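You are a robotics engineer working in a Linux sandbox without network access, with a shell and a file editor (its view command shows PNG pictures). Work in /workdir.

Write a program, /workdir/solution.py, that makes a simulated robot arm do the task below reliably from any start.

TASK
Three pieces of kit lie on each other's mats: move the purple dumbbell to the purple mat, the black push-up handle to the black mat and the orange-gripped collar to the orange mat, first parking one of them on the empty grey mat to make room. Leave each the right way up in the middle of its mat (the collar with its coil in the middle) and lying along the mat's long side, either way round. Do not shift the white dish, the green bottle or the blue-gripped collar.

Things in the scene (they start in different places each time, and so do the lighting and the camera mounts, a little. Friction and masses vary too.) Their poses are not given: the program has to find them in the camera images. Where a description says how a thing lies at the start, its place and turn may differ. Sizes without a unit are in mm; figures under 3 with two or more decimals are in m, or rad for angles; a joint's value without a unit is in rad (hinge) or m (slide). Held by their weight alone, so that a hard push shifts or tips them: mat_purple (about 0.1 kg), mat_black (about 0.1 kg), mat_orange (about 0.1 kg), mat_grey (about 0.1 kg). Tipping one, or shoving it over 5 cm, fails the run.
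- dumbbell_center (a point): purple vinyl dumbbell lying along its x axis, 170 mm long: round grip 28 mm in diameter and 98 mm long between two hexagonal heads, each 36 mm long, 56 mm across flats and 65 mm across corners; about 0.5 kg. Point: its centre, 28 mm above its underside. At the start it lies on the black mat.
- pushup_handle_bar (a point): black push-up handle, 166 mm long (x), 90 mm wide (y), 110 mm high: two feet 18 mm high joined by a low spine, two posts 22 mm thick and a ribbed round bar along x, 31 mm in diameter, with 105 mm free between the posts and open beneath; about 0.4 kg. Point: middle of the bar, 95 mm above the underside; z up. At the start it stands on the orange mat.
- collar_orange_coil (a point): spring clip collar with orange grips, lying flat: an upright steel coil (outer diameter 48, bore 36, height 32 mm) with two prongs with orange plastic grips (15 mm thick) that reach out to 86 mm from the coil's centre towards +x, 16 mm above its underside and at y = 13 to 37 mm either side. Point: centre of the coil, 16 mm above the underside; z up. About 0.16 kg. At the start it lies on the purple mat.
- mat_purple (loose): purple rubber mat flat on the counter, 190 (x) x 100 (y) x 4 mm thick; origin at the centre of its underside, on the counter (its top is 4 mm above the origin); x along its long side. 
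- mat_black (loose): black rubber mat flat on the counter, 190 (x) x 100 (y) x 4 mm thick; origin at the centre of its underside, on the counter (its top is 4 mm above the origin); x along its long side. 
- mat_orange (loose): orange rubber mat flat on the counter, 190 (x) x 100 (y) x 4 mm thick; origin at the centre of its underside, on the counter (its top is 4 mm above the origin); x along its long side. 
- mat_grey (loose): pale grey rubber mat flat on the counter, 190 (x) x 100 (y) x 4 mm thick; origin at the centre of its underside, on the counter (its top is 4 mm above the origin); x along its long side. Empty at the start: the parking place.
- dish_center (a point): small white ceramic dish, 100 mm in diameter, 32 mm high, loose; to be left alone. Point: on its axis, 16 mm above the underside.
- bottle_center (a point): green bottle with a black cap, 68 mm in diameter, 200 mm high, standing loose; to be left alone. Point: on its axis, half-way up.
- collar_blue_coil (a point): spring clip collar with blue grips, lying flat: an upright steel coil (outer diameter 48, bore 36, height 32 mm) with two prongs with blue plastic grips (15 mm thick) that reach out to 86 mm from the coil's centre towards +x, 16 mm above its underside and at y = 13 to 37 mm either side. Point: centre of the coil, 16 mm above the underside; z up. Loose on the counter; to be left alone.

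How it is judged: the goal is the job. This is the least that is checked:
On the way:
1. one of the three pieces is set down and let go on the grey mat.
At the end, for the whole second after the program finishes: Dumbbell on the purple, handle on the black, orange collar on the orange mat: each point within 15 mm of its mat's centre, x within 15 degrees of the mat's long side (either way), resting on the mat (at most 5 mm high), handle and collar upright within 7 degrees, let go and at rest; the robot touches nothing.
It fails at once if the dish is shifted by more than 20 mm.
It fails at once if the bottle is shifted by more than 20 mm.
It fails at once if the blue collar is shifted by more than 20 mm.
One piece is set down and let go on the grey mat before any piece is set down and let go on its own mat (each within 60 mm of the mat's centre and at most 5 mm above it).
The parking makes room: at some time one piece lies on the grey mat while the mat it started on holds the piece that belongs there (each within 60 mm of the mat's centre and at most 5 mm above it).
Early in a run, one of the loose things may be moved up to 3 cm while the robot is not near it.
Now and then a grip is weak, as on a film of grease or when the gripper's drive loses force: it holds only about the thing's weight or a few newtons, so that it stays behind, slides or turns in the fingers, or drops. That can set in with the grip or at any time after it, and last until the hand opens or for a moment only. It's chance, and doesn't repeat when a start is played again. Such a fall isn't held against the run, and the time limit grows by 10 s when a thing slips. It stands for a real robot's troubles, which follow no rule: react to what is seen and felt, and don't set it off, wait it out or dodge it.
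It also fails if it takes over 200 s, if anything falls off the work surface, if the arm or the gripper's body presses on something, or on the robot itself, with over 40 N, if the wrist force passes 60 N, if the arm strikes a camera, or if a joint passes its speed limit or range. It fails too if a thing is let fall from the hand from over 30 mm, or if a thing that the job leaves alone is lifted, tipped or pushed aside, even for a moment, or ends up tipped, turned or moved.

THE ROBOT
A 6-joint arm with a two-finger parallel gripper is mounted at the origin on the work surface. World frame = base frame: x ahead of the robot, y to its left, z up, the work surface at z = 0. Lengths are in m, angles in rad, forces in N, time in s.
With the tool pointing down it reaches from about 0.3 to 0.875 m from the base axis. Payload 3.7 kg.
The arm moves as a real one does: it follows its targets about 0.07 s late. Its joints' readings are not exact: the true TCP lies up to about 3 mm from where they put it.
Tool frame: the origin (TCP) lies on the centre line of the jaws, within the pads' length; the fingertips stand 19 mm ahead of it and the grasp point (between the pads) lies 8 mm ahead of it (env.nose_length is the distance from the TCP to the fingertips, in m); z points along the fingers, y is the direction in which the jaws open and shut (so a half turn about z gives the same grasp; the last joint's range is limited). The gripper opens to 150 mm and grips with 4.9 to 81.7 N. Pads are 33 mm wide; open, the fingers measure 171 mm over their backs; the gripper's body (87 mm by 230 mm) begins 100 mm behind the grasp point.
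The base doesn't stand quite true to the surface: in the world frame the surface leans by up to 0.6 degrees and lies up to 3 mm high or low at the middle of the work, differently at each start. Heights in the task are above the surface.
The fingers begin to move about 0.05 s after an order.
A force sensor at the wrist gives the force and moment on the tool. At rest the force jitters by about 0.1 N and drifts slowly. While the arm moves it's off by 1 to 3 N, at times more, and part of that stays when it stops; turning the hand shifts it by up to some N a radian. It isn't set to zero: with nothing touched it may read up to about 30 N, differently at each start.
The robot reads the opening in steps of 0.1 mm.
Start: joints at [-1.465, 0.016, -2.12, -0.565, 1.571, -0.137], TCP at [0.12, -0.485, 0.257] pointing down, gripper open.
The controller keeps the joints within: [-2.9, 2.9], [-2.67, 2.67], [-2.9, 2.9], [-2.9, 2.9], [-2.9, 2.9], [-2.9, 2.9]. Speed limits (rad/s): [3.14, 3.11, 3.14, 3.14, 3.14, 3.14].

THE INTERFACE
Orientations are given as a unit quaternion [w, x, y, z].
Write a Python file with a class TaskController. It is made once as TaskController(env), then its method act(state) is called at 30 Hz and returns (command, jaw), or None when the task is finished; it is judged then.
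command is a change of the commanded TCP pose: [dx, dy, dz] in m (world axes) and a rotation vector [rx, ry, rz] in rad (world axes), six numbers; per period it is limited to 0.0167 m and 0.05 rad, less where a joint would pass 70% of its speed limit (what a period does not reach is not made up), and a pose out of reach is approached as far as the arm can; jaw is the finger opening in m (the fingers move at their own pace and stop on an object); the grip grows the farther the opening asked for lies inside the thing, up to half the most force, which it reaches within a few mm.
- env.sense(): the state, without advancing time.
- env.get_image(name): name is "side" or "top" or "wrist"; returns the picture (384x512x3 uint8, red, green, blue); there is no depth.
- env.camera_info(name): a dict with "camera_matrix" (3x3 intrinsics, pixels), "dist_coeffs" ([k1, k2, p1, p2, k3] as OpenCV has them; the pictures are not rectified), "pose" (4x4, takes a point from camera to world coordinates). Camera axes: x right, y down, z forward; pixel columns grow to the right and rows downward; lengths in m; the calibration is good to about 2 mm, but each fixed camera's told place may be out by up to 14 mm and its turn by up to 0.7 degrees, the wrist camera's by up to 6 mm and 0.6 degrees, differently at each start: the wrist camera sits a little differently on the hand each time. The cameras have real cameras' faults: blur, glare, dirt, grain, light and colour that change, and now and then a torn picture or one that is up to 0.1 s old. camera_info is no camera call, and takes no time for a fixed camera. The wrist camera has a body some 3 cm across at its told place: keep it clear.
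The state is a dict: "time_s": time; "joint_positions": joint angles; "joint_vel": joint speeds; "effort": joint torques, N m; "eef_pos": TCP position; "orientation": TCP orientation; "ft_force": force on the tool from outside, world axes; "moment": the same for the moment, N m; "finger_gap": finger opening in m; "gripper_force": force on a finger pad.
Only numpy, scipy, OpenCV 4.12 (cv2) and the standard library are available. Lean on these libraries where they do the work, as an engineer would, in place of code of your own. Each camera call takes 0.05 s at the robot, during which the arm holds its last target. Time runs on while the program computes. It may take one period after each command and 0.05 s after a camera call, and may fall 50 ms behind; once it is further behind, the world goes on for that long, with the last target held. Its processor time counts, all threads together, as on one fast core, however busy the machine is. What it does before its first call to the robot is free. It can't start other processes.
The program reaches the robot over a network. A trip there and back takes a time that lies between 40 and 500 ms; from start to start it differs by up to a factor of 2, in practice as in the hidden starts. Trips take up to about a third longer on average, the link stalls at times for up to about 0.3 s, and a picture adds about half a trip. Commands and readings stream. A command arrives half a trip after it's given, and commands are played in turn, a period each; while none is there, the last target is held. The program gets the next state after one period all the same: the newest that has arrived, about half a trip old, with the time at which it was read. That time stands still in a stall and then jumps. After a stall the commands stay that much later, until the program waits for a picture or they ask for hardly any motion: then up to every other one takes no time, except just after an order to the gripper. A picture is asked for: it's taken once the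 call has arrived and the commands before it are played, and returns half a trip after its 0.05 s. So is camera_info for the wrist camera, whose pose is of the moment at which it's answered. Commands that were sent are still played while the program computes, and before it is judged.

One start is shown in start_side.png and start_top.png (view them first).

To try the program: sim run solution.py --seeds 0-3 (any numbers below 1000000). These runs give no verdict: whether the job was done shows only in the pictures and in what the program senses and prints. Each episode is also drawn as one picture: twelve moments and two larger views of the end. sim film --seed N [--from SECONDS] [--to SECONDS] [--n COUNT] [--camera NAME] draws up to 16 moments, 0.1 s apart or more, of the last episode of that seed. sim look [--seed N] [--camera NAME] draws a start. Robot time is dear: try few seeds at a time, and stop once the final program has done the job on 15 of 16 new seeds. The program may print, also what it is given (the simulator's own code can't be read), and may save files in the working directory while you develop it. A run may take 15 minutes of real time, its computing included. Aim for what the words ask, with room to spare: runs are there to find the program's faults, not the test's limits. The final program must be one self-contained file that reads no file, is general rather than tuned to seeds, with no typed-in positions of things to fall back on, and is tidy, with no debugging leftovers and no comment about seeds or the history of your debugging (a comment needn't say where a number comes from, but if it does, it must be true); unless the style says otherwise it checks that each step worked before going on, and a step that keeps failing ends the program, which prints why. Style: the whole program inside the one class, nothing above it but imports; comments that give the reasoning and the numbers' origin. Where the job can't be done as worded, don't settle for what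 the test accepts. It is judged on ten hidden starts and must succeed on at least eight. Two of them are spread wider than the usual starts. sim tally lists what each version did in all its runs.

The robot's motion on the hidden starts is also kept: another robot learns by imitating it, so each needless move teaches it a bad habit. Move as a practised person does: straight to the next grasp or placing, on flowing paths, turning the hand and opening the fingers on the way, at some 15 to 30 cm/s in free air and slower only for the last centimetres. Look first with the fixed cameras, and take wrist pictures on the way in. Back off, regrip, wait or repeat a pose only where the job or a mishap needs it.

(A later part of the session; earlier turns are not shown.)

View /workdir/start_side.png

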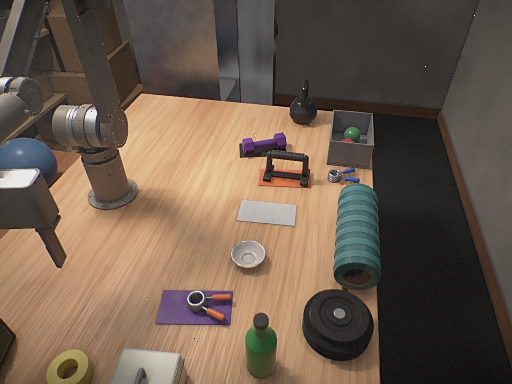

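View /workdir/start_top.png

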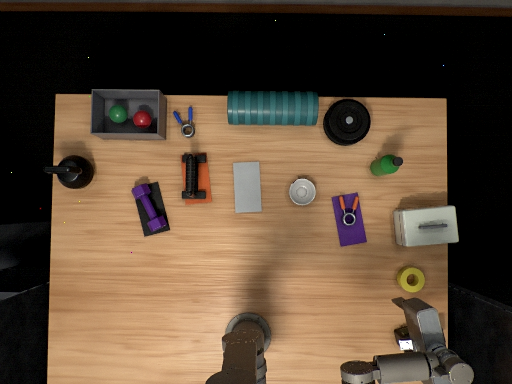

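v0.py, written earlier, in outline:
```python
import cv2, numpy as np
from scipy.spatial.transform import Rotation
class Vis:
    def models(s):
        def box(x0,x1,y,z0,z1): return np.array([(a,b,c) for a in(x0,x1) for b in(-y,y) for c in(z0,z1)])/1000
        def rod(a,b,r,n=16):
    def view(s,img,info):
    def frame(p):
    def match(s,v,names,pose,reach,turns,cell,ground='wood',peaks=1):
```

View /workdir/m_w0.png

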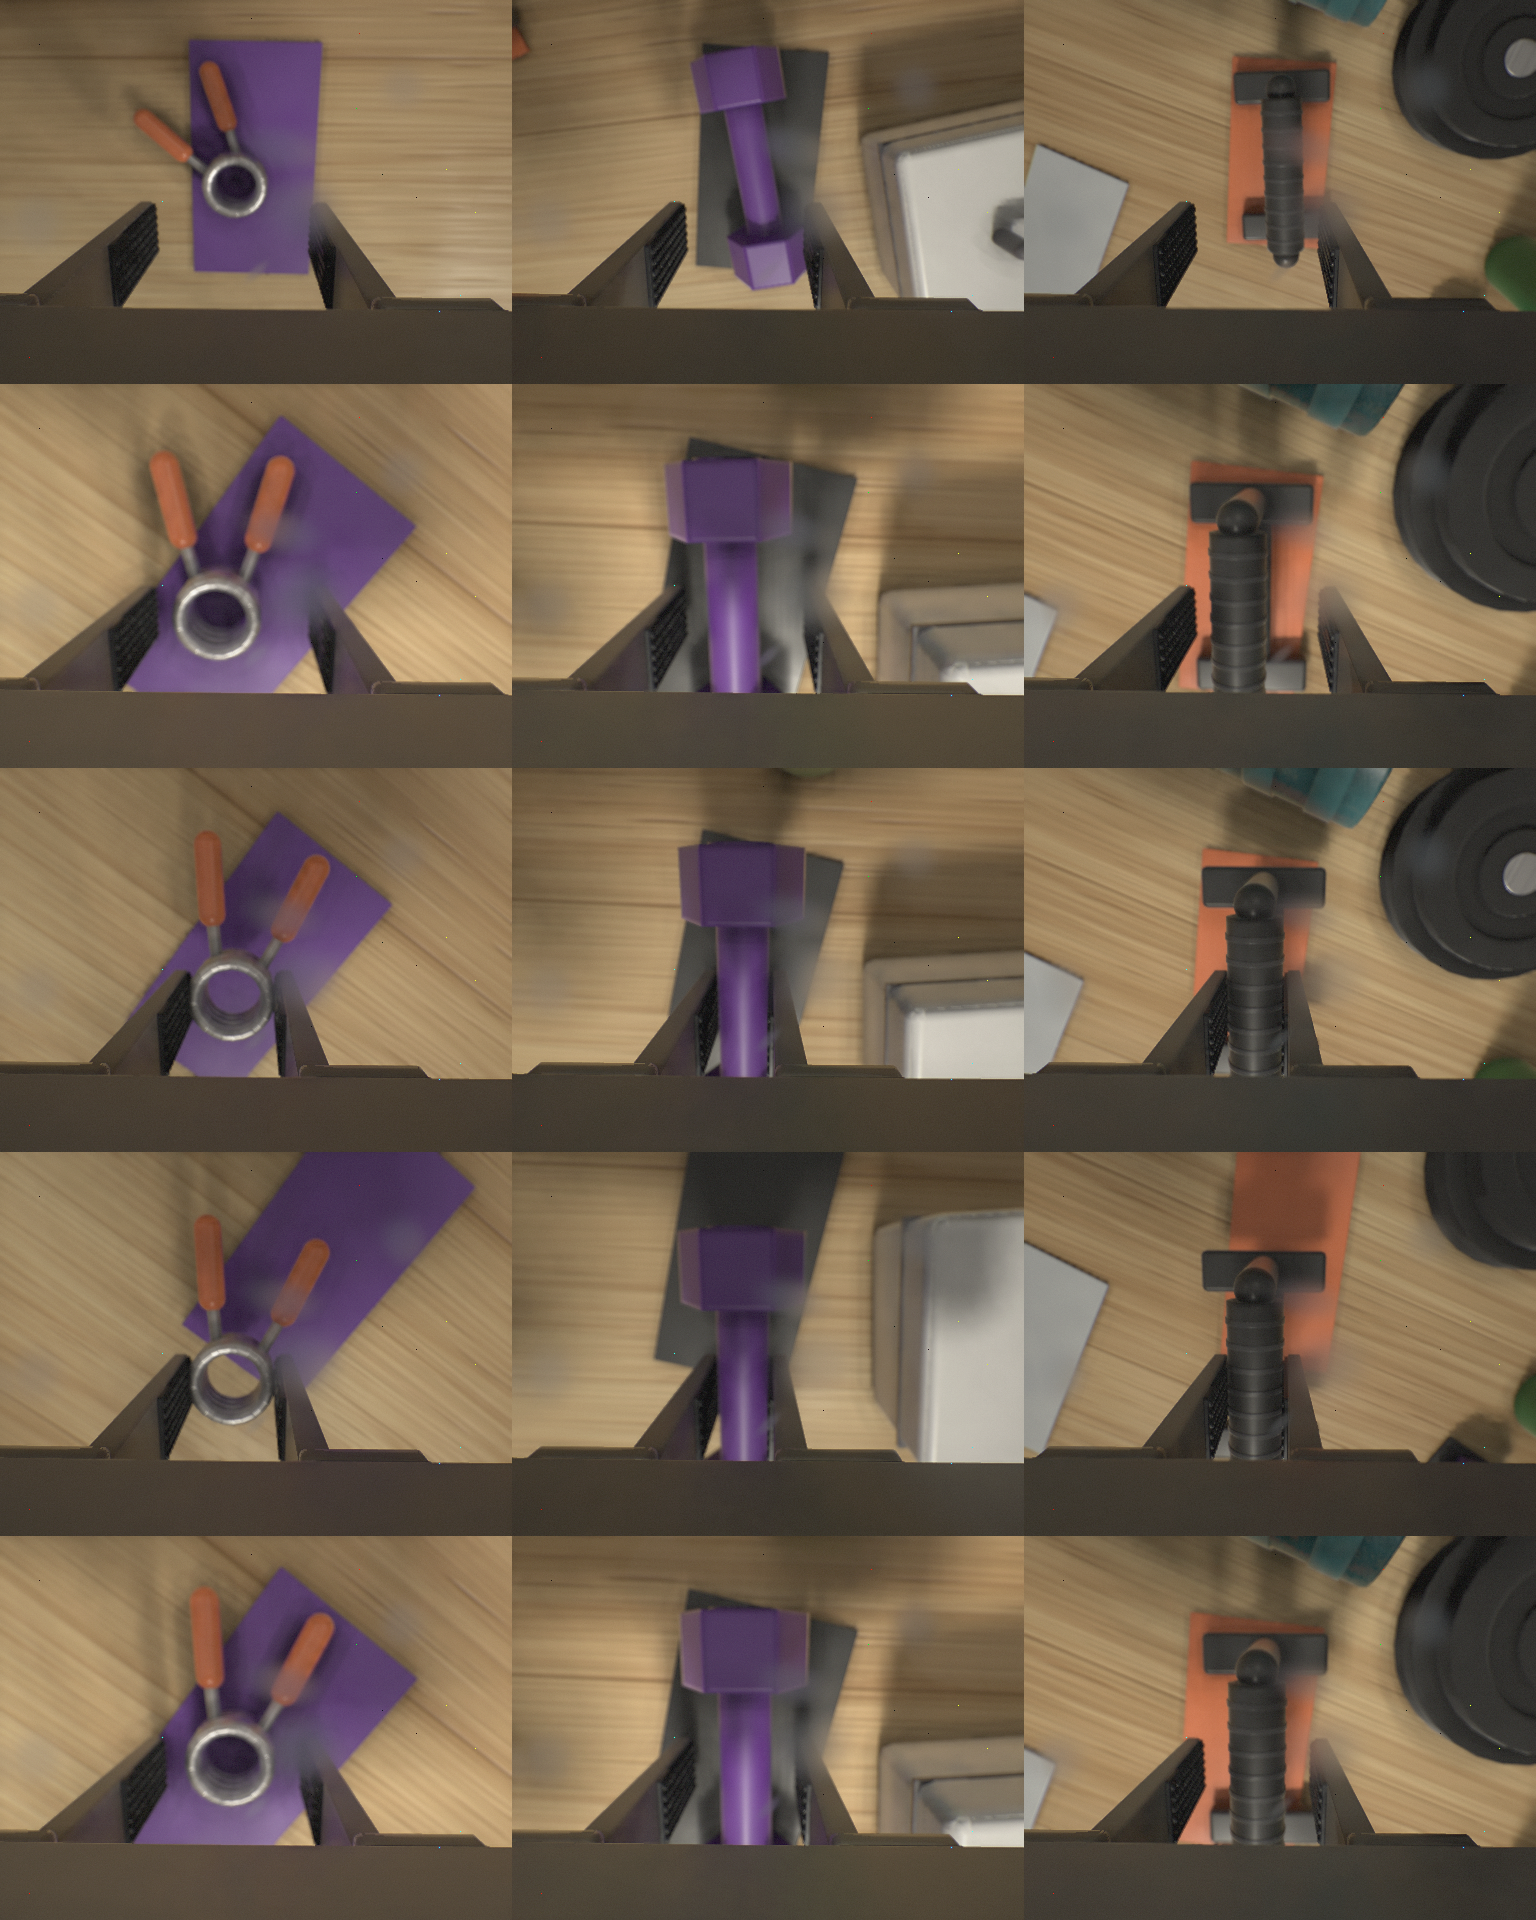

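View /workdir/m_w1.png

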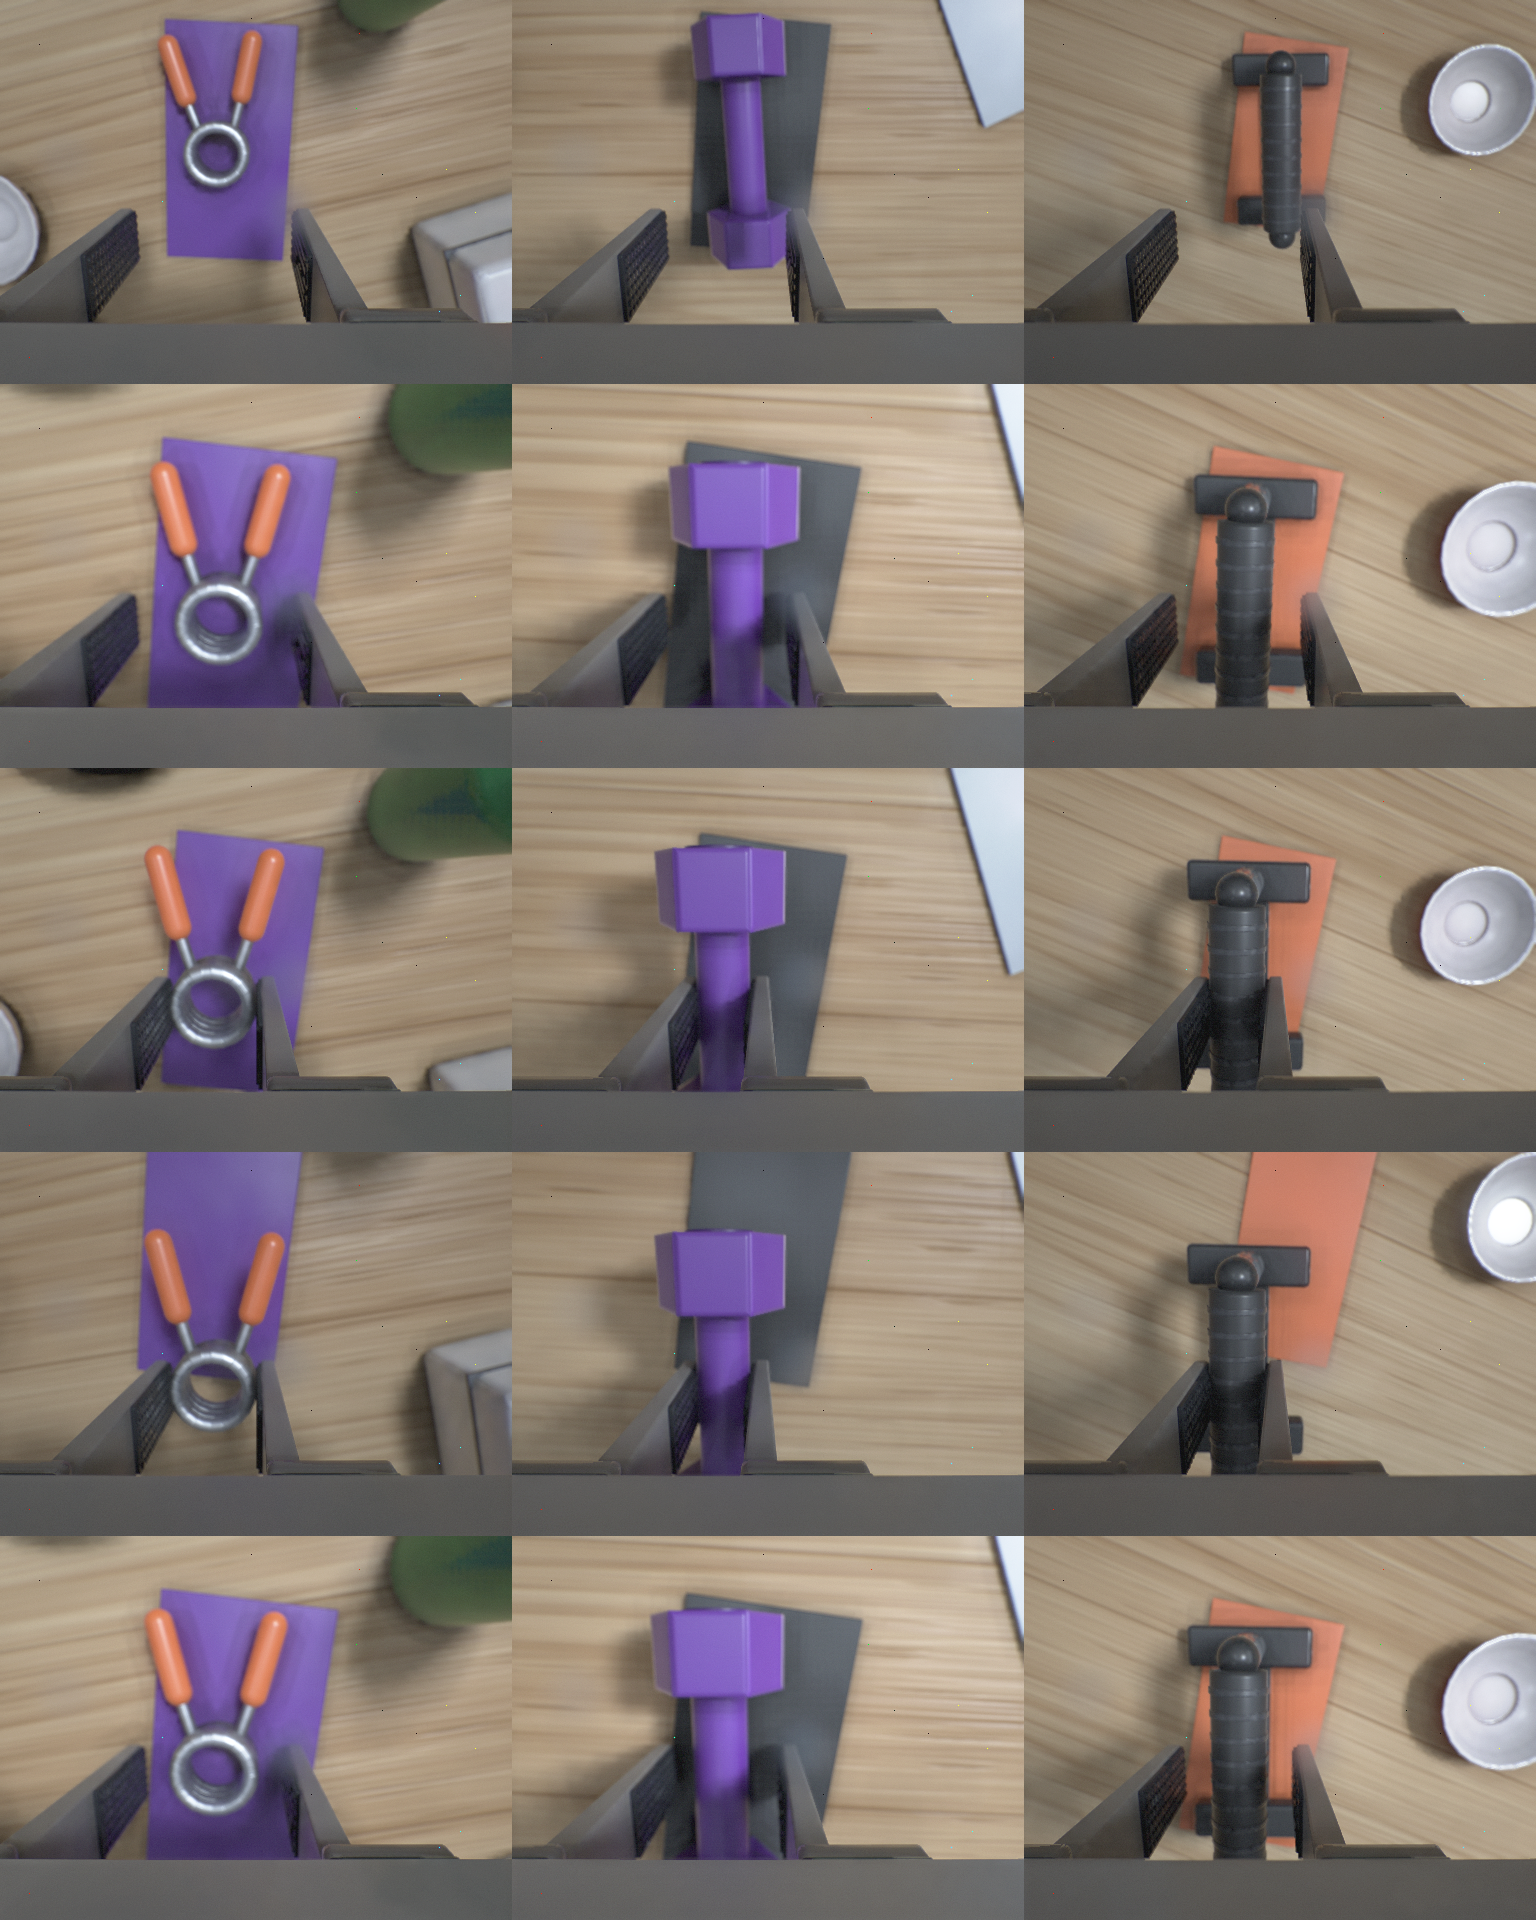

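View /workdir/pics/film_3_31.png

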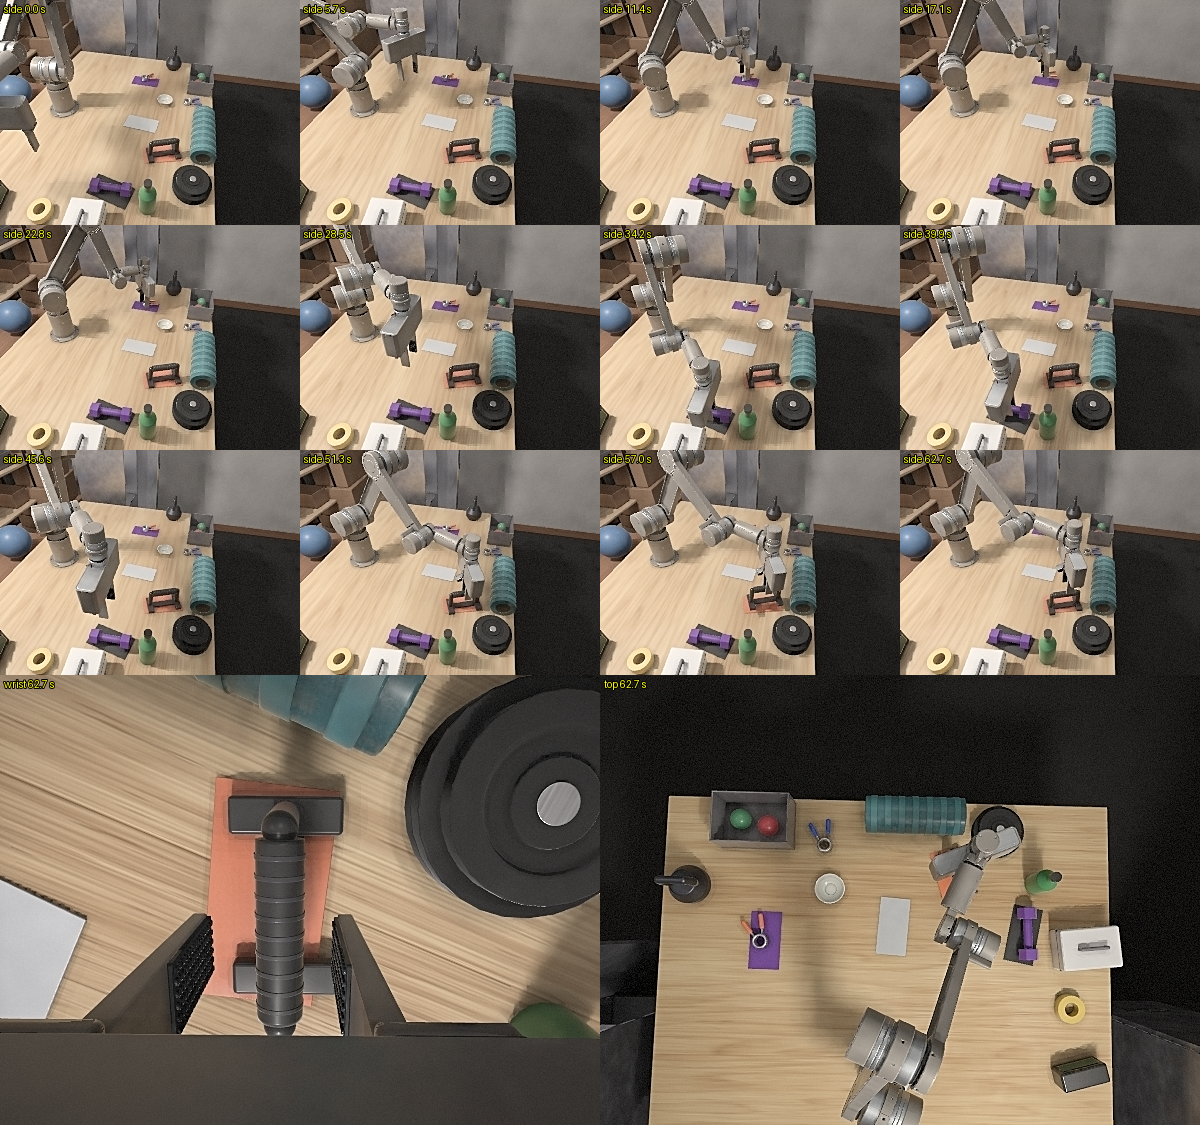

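```bash
cd /workdir; cat > t2.py <<'E'
from v0 import *
import pickle,glob
np.set_printoptions(precision=3,suppress=True,linewidth=200)
d0=pickle.load(open(sorted(glob.glob('data/p_*'))[0],'rb')); s=Vis(); s.models()
for i in range(10,46):
    v=s.view(cv2.imread(f'looks/top_{i}.png')[...,::-1].copy(),d0['top_info']); r=s.survey(v); b=r['bottle'][0][1]
    ms=[r[k][0][1] for k in('purple','black','orange','grey')]
    m=min(ms,key=lambda m:np.hypot(*(m-b)[:2])); rel=(np.linalg.inv(s.frame(m))@[*b[:3],1])[:2]
    print(i,b[:2],'rel',rel,'clear %.3f'%(np.hypot(max(abs(rel[0])-.0435,0),max(abs(rel[1])-.115,0))-.034),'x',min(m[0] for m in ms).round(2),max(m[0] for m in ms).round(2),'y',min(m[1] for m in ms).round(2),max(m[1] for m in ms).round(2))
D=[pickle.load(open(f,'rb')) for f in sorted(glob.glob('data/m_*'))]
P={p[0]:p for p in D[0]['pics']}
def tri(obs):
    Ps=[P[n][3]['camera_matrix']@np.linalg.inv(P[n][3]['pose'])[:3] for n,_ in obs]
    X=cv2.triangulatePoints(Ps[0],Ps[1],np.array(obs[0][1],float),np.array(obs[1][1],float)); return (X[:3]/X[3]).ravel()
print(tri([('at_dumbbell',(410,278)),('aside_dumbbell',(420,62))]),tri([('hover_dumbbell',(388,153)),('held_dumbbell',(395,242))]))
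for d in D:
  last=None
  for t,st,p,j in d['log']:
    if t!=last and t in('press','open','lift'): print(t,'z %.1f'%(st['eef_pos'][2]*1e3),st['finger_gap'],st['ft_force'])
    last=t
I=[cv2.resize(cv2.imread(f'looks/wrist_{i}.png')[190:345],None,fx=3,fy=3,interpolation=cv2.INTER_CUBIC) for i in(10,15,13)]
cv2.imwrite('z.png',(np.vstack(I)/255.)**.6*255)
cv2.imwrite('z2.png',np.hstack([cv2.resize(P['side'][2][150:384,100:400,::-1],None,fx=3,fy=3,interpolation=cv2.INTER_CUBIC),cv2.resize(cv2.imread('start_side.png')[130:364,200:400],None,fx=3,fy=3,interpolation=cv2.INTER_CUBIC)]))
E
python3 t2.py
```

View /workdir/z.png

View /workdir/z2.png

```text
10 [ 0.594 -0.48 ] rel [ 0.08 -0.14] clear 0.010 x 0.51 0.66 y -0.34 0.51
11 [ 0.63  -0.492] rel [ 0.263 -0.143] clear 0.188 x 0.38 0.64 y -0.27 0.44
12 [ 0.606 -0.428] rel [ 0.144 -0.268] clear 0.149 x 0.3 0.57 y -0.29 0.29
13 [ 0.638 -0.428] rel [ 0.133 -0.334] clear 0.202 x 0.39 0.67 y -0.07 0.39
14 [ 0.674 -0.588] rel [ 0.202 -0.073] clear 0.125 x 0.51 0.57 y -0.42 0.4
15 [ 0.646 -0.536] rel [ 0.13  -0.099] clear 0.052 x 0.46 0.64 y -0.4 0.39
16 [ 0.658 -0.54 ] rel [ 0.162 -0.114] clear 0.085 x 0.42 0.55 y -0.41 0.36
17 [ 0.63  -0.512] rel [ 0.266 -0.036] clear 0.188 x 0.37 0.66 y -0.44 0.44
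18 [ 0.542 -0.144] rel [-0.054  0.004] clear -0.024 x 0.48 0.67 y -0.31 0.35
19 [ 0.638 -0.424] rel [ 0.296 -0.04 ] clear 0.218 x 0.34 0.64 y -0.38 0.51
20 [ 0.646 -0.456] rel [ 0.212 -0.116] clear 0.135 x 0.43 0.57 y -0.34 0.21
21 [ 0.61  -0.472] rel [ 0.12 -0.1 ] clear 0.043 x 0.49 0.62 y -0.37 0.24
22 [ 0.634 -0.46 ] rel [ 0.192 -0.079] clear 0.115 x 0.43 0.58 y -0.4 0.45
23 [ 0.634 -0.46 ] rel [ 0.168 -0.26 ] clear 0.157 x 0.49 0.58 y -0.16 0.4
24 [ 0.594 -0.472] rel [ 0.189 -0.066] clear 0.112 x 0.41 0.6 y -0.38 0.38
25 [ 0.698 -0.456] rel [ 0.134 -0.112] clear 0.056 x 0.41 0.59 y -0.38 0.48
26 [ 0.586 -0.44 ] rel [ 0.172 -0.117] clear 0.095 x 0.46 0.57 y -0.27 0.2
27 [ 0.622 -0.456] rel [ 0.147 -0.165] clear 0.081 x 0.49 0.64 y -0.26 0.48
28 [ 0.594 -0.504] rel [ 0.189 -0.251] clear 0.166 x 0.35 0.58 y -0.3 0.24
29 [ 0.666 -0.468] rel [0.178 0.022] clear 0.101 x 0.43 0.58 y -0.47 0.46
30 [ 0.646 -0.468] rel [ 0.202 -0.154] clear 0.129 x 0.41 0.57 y -0.36 0.21
31 [ 0.594 -0.452] rel [ 0.172 -0.024] clear 0.095 x 0.42 0.63 y -0.41 0.44
32 [ 0.662 -0.452] rel [ 0.232 -0.088] clear 0.154 x 0.43 0.6 y -0.36 0.4
33 [ 0.642 -0.496] rel [ 0.252 -0.145] clear 0.177 x 0.43 0.59 y -0.29 0.39
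34 [ 0.59  -0.508] rel [ 0.245 -0.207] clear 0.188 x 0.32 0.63 y -0.33 0.2
35 [ 0.602 -0.5  ] rel [ 0.242 -0.204] clear 0.184 x 0.39 0.66 y -0.27 0.4
36 [ 0.586 -0.484] rel [ 0.143 -0.212] clear 0.105 x 0.43 0.66 y -0.26 0.44
37 [ 0.606 -0.472] rel [ 0.14 -0.11] clear 0.063 x 0.45 0.5 y -0.38 0.18
38 [ 0.65  -0.476] rel [ 0.2   -0.092] clear 0.122 x 0.45 0.61 y -0.38 0.38
39 [ 0.578 -0.456] rel [ 0.198 -0.137] clear 0.122 x 0.4 0.61 y -0.3 0.44
40 [ 0.622 -0.476] rel [ 0.176 -0.141] clear 0.101 x 0.45 0.55 y -0.3 0.22
41 [ 0.662 -0.468] rel [ 0.236 -0.085] clear 0.158 x 0.42 0.62 y -0.41 0.21
42 [ 0.598 -0.484] rel [ 0.186 -0.099] clear 0.109 x 0.4 0.57 y -0.41 0.4
43 [ 0.622 -0.476] rel [ 0.19  -0.039] clear 0.113 x 0.45 0.55 y -0.37 0.43
44 [ 0.65  -0.528] rel [ 0.186 -0.024] clear 0.108 x 0.5 0.64 y -0.42 0.2
45 [ 0.586 -0.46 ] rel [ 0.16  -0.161] clear 0.092 x 0.38 0.62 y -0.36 0.39
[ 0.475 -0.537  0.101] [ 0.47  -0.548  0.089]
lift z 33.2 0.04794 [-11.325  -5.009   0.589]
press z 37.1 0.047658000000000006 [-13.263  -6.532  13.653]
open z 36.6 0.047658000000000006 [-15.649  -8.129  26.084]
lift z 37.1 0.027495000000000002 [-10.971  -4.682  -0.691]
press z 38.6 0.027495000000000002 [-11.087  -4.026  -4.229]
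open z 37.1 0.027495000000000002 [-13.02   -2.159  10.104]
lift z 104.1 0.029469000000000002 [-10.882  -4.699   0.546]
press z 105.6 0.029469000000000002 [-11.774  -4.266  -2.218]
open z 104.1 0.029469000000000002 [-13.957  -3.901  11.068]
lift z 33.2 0.04794 [-3.814 -2.41   3.847]
press z 38.5 0.04794 [-3.772 -1.865  1.756]
open z 33.1 0.04794 [-5.569 -0.34  16.334]
lift z 37.2 0.027495000000000002 [-3.767 -3.487  3.409]
press z 41.3 0.027495000000000002 [-3.954 -2.043 -3.208]
open z 37.1 0.027495000000000002 [-6.987 -4.018 15.395]
lift z 104.3 0.02961 [-4.019 -2.707  4.707]
press z 109.9 0.02961 [-3.787 -2.556  0.091]
open z 104.2 0.02961 [-8.201 -1.852 22.575]
[ WARN:0@11.685] global loadsave.cpp:1063 imwrite_ Unsupported depth image for selected encoder is fallbacked to CV_8U.
```

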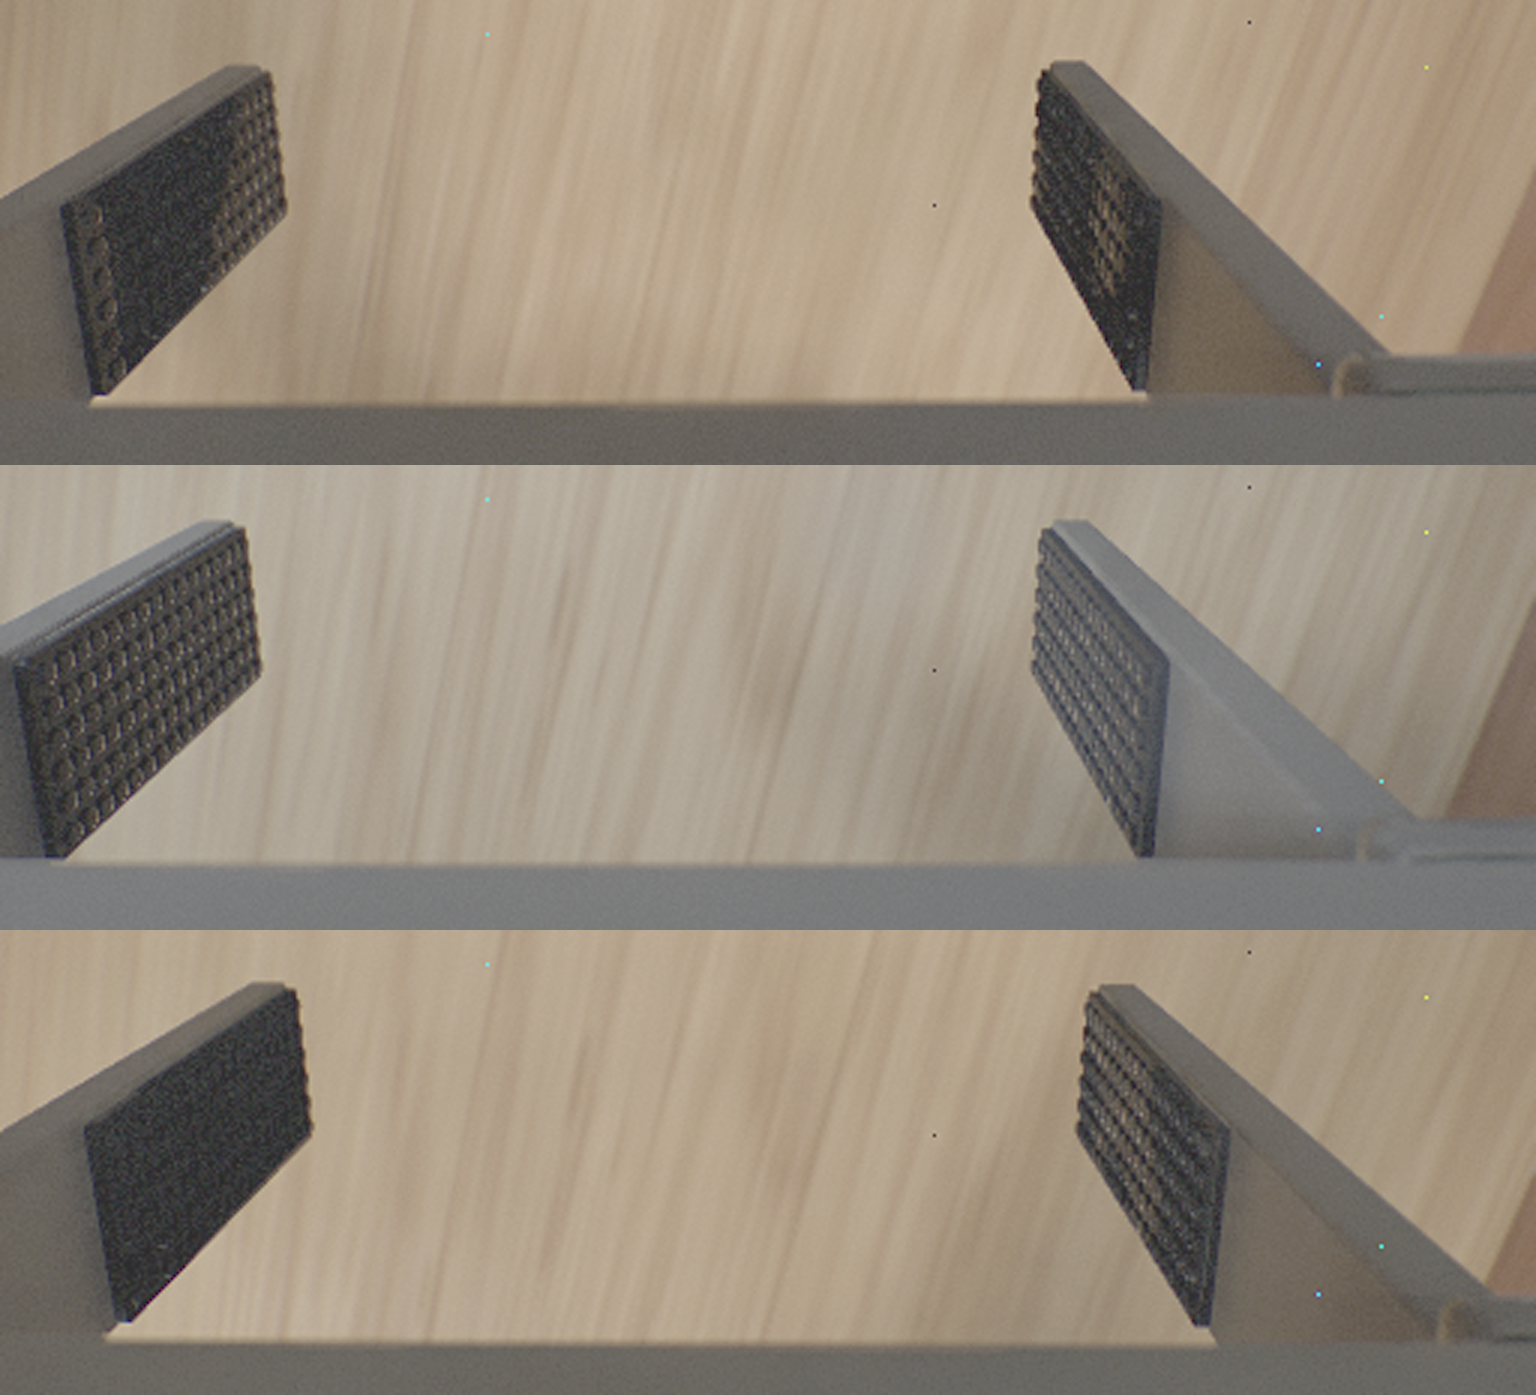

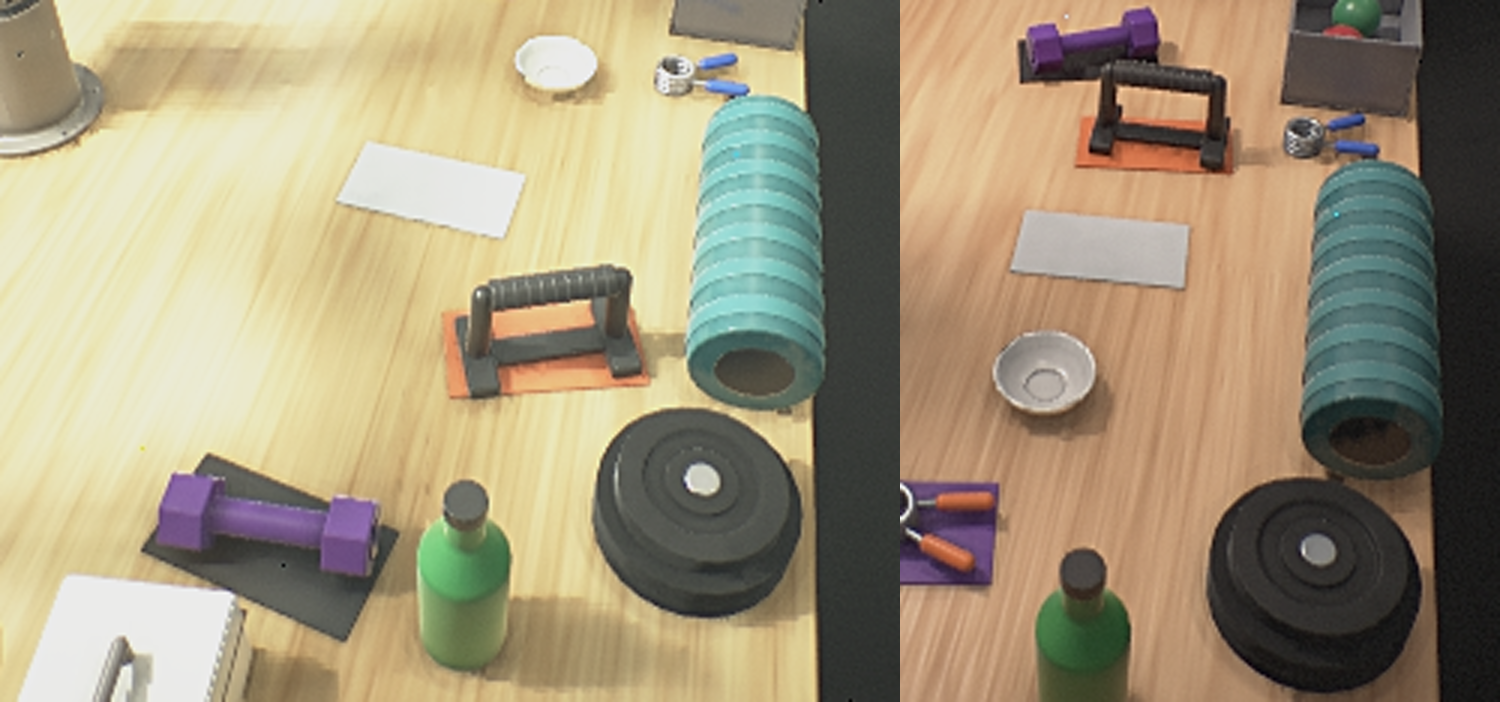

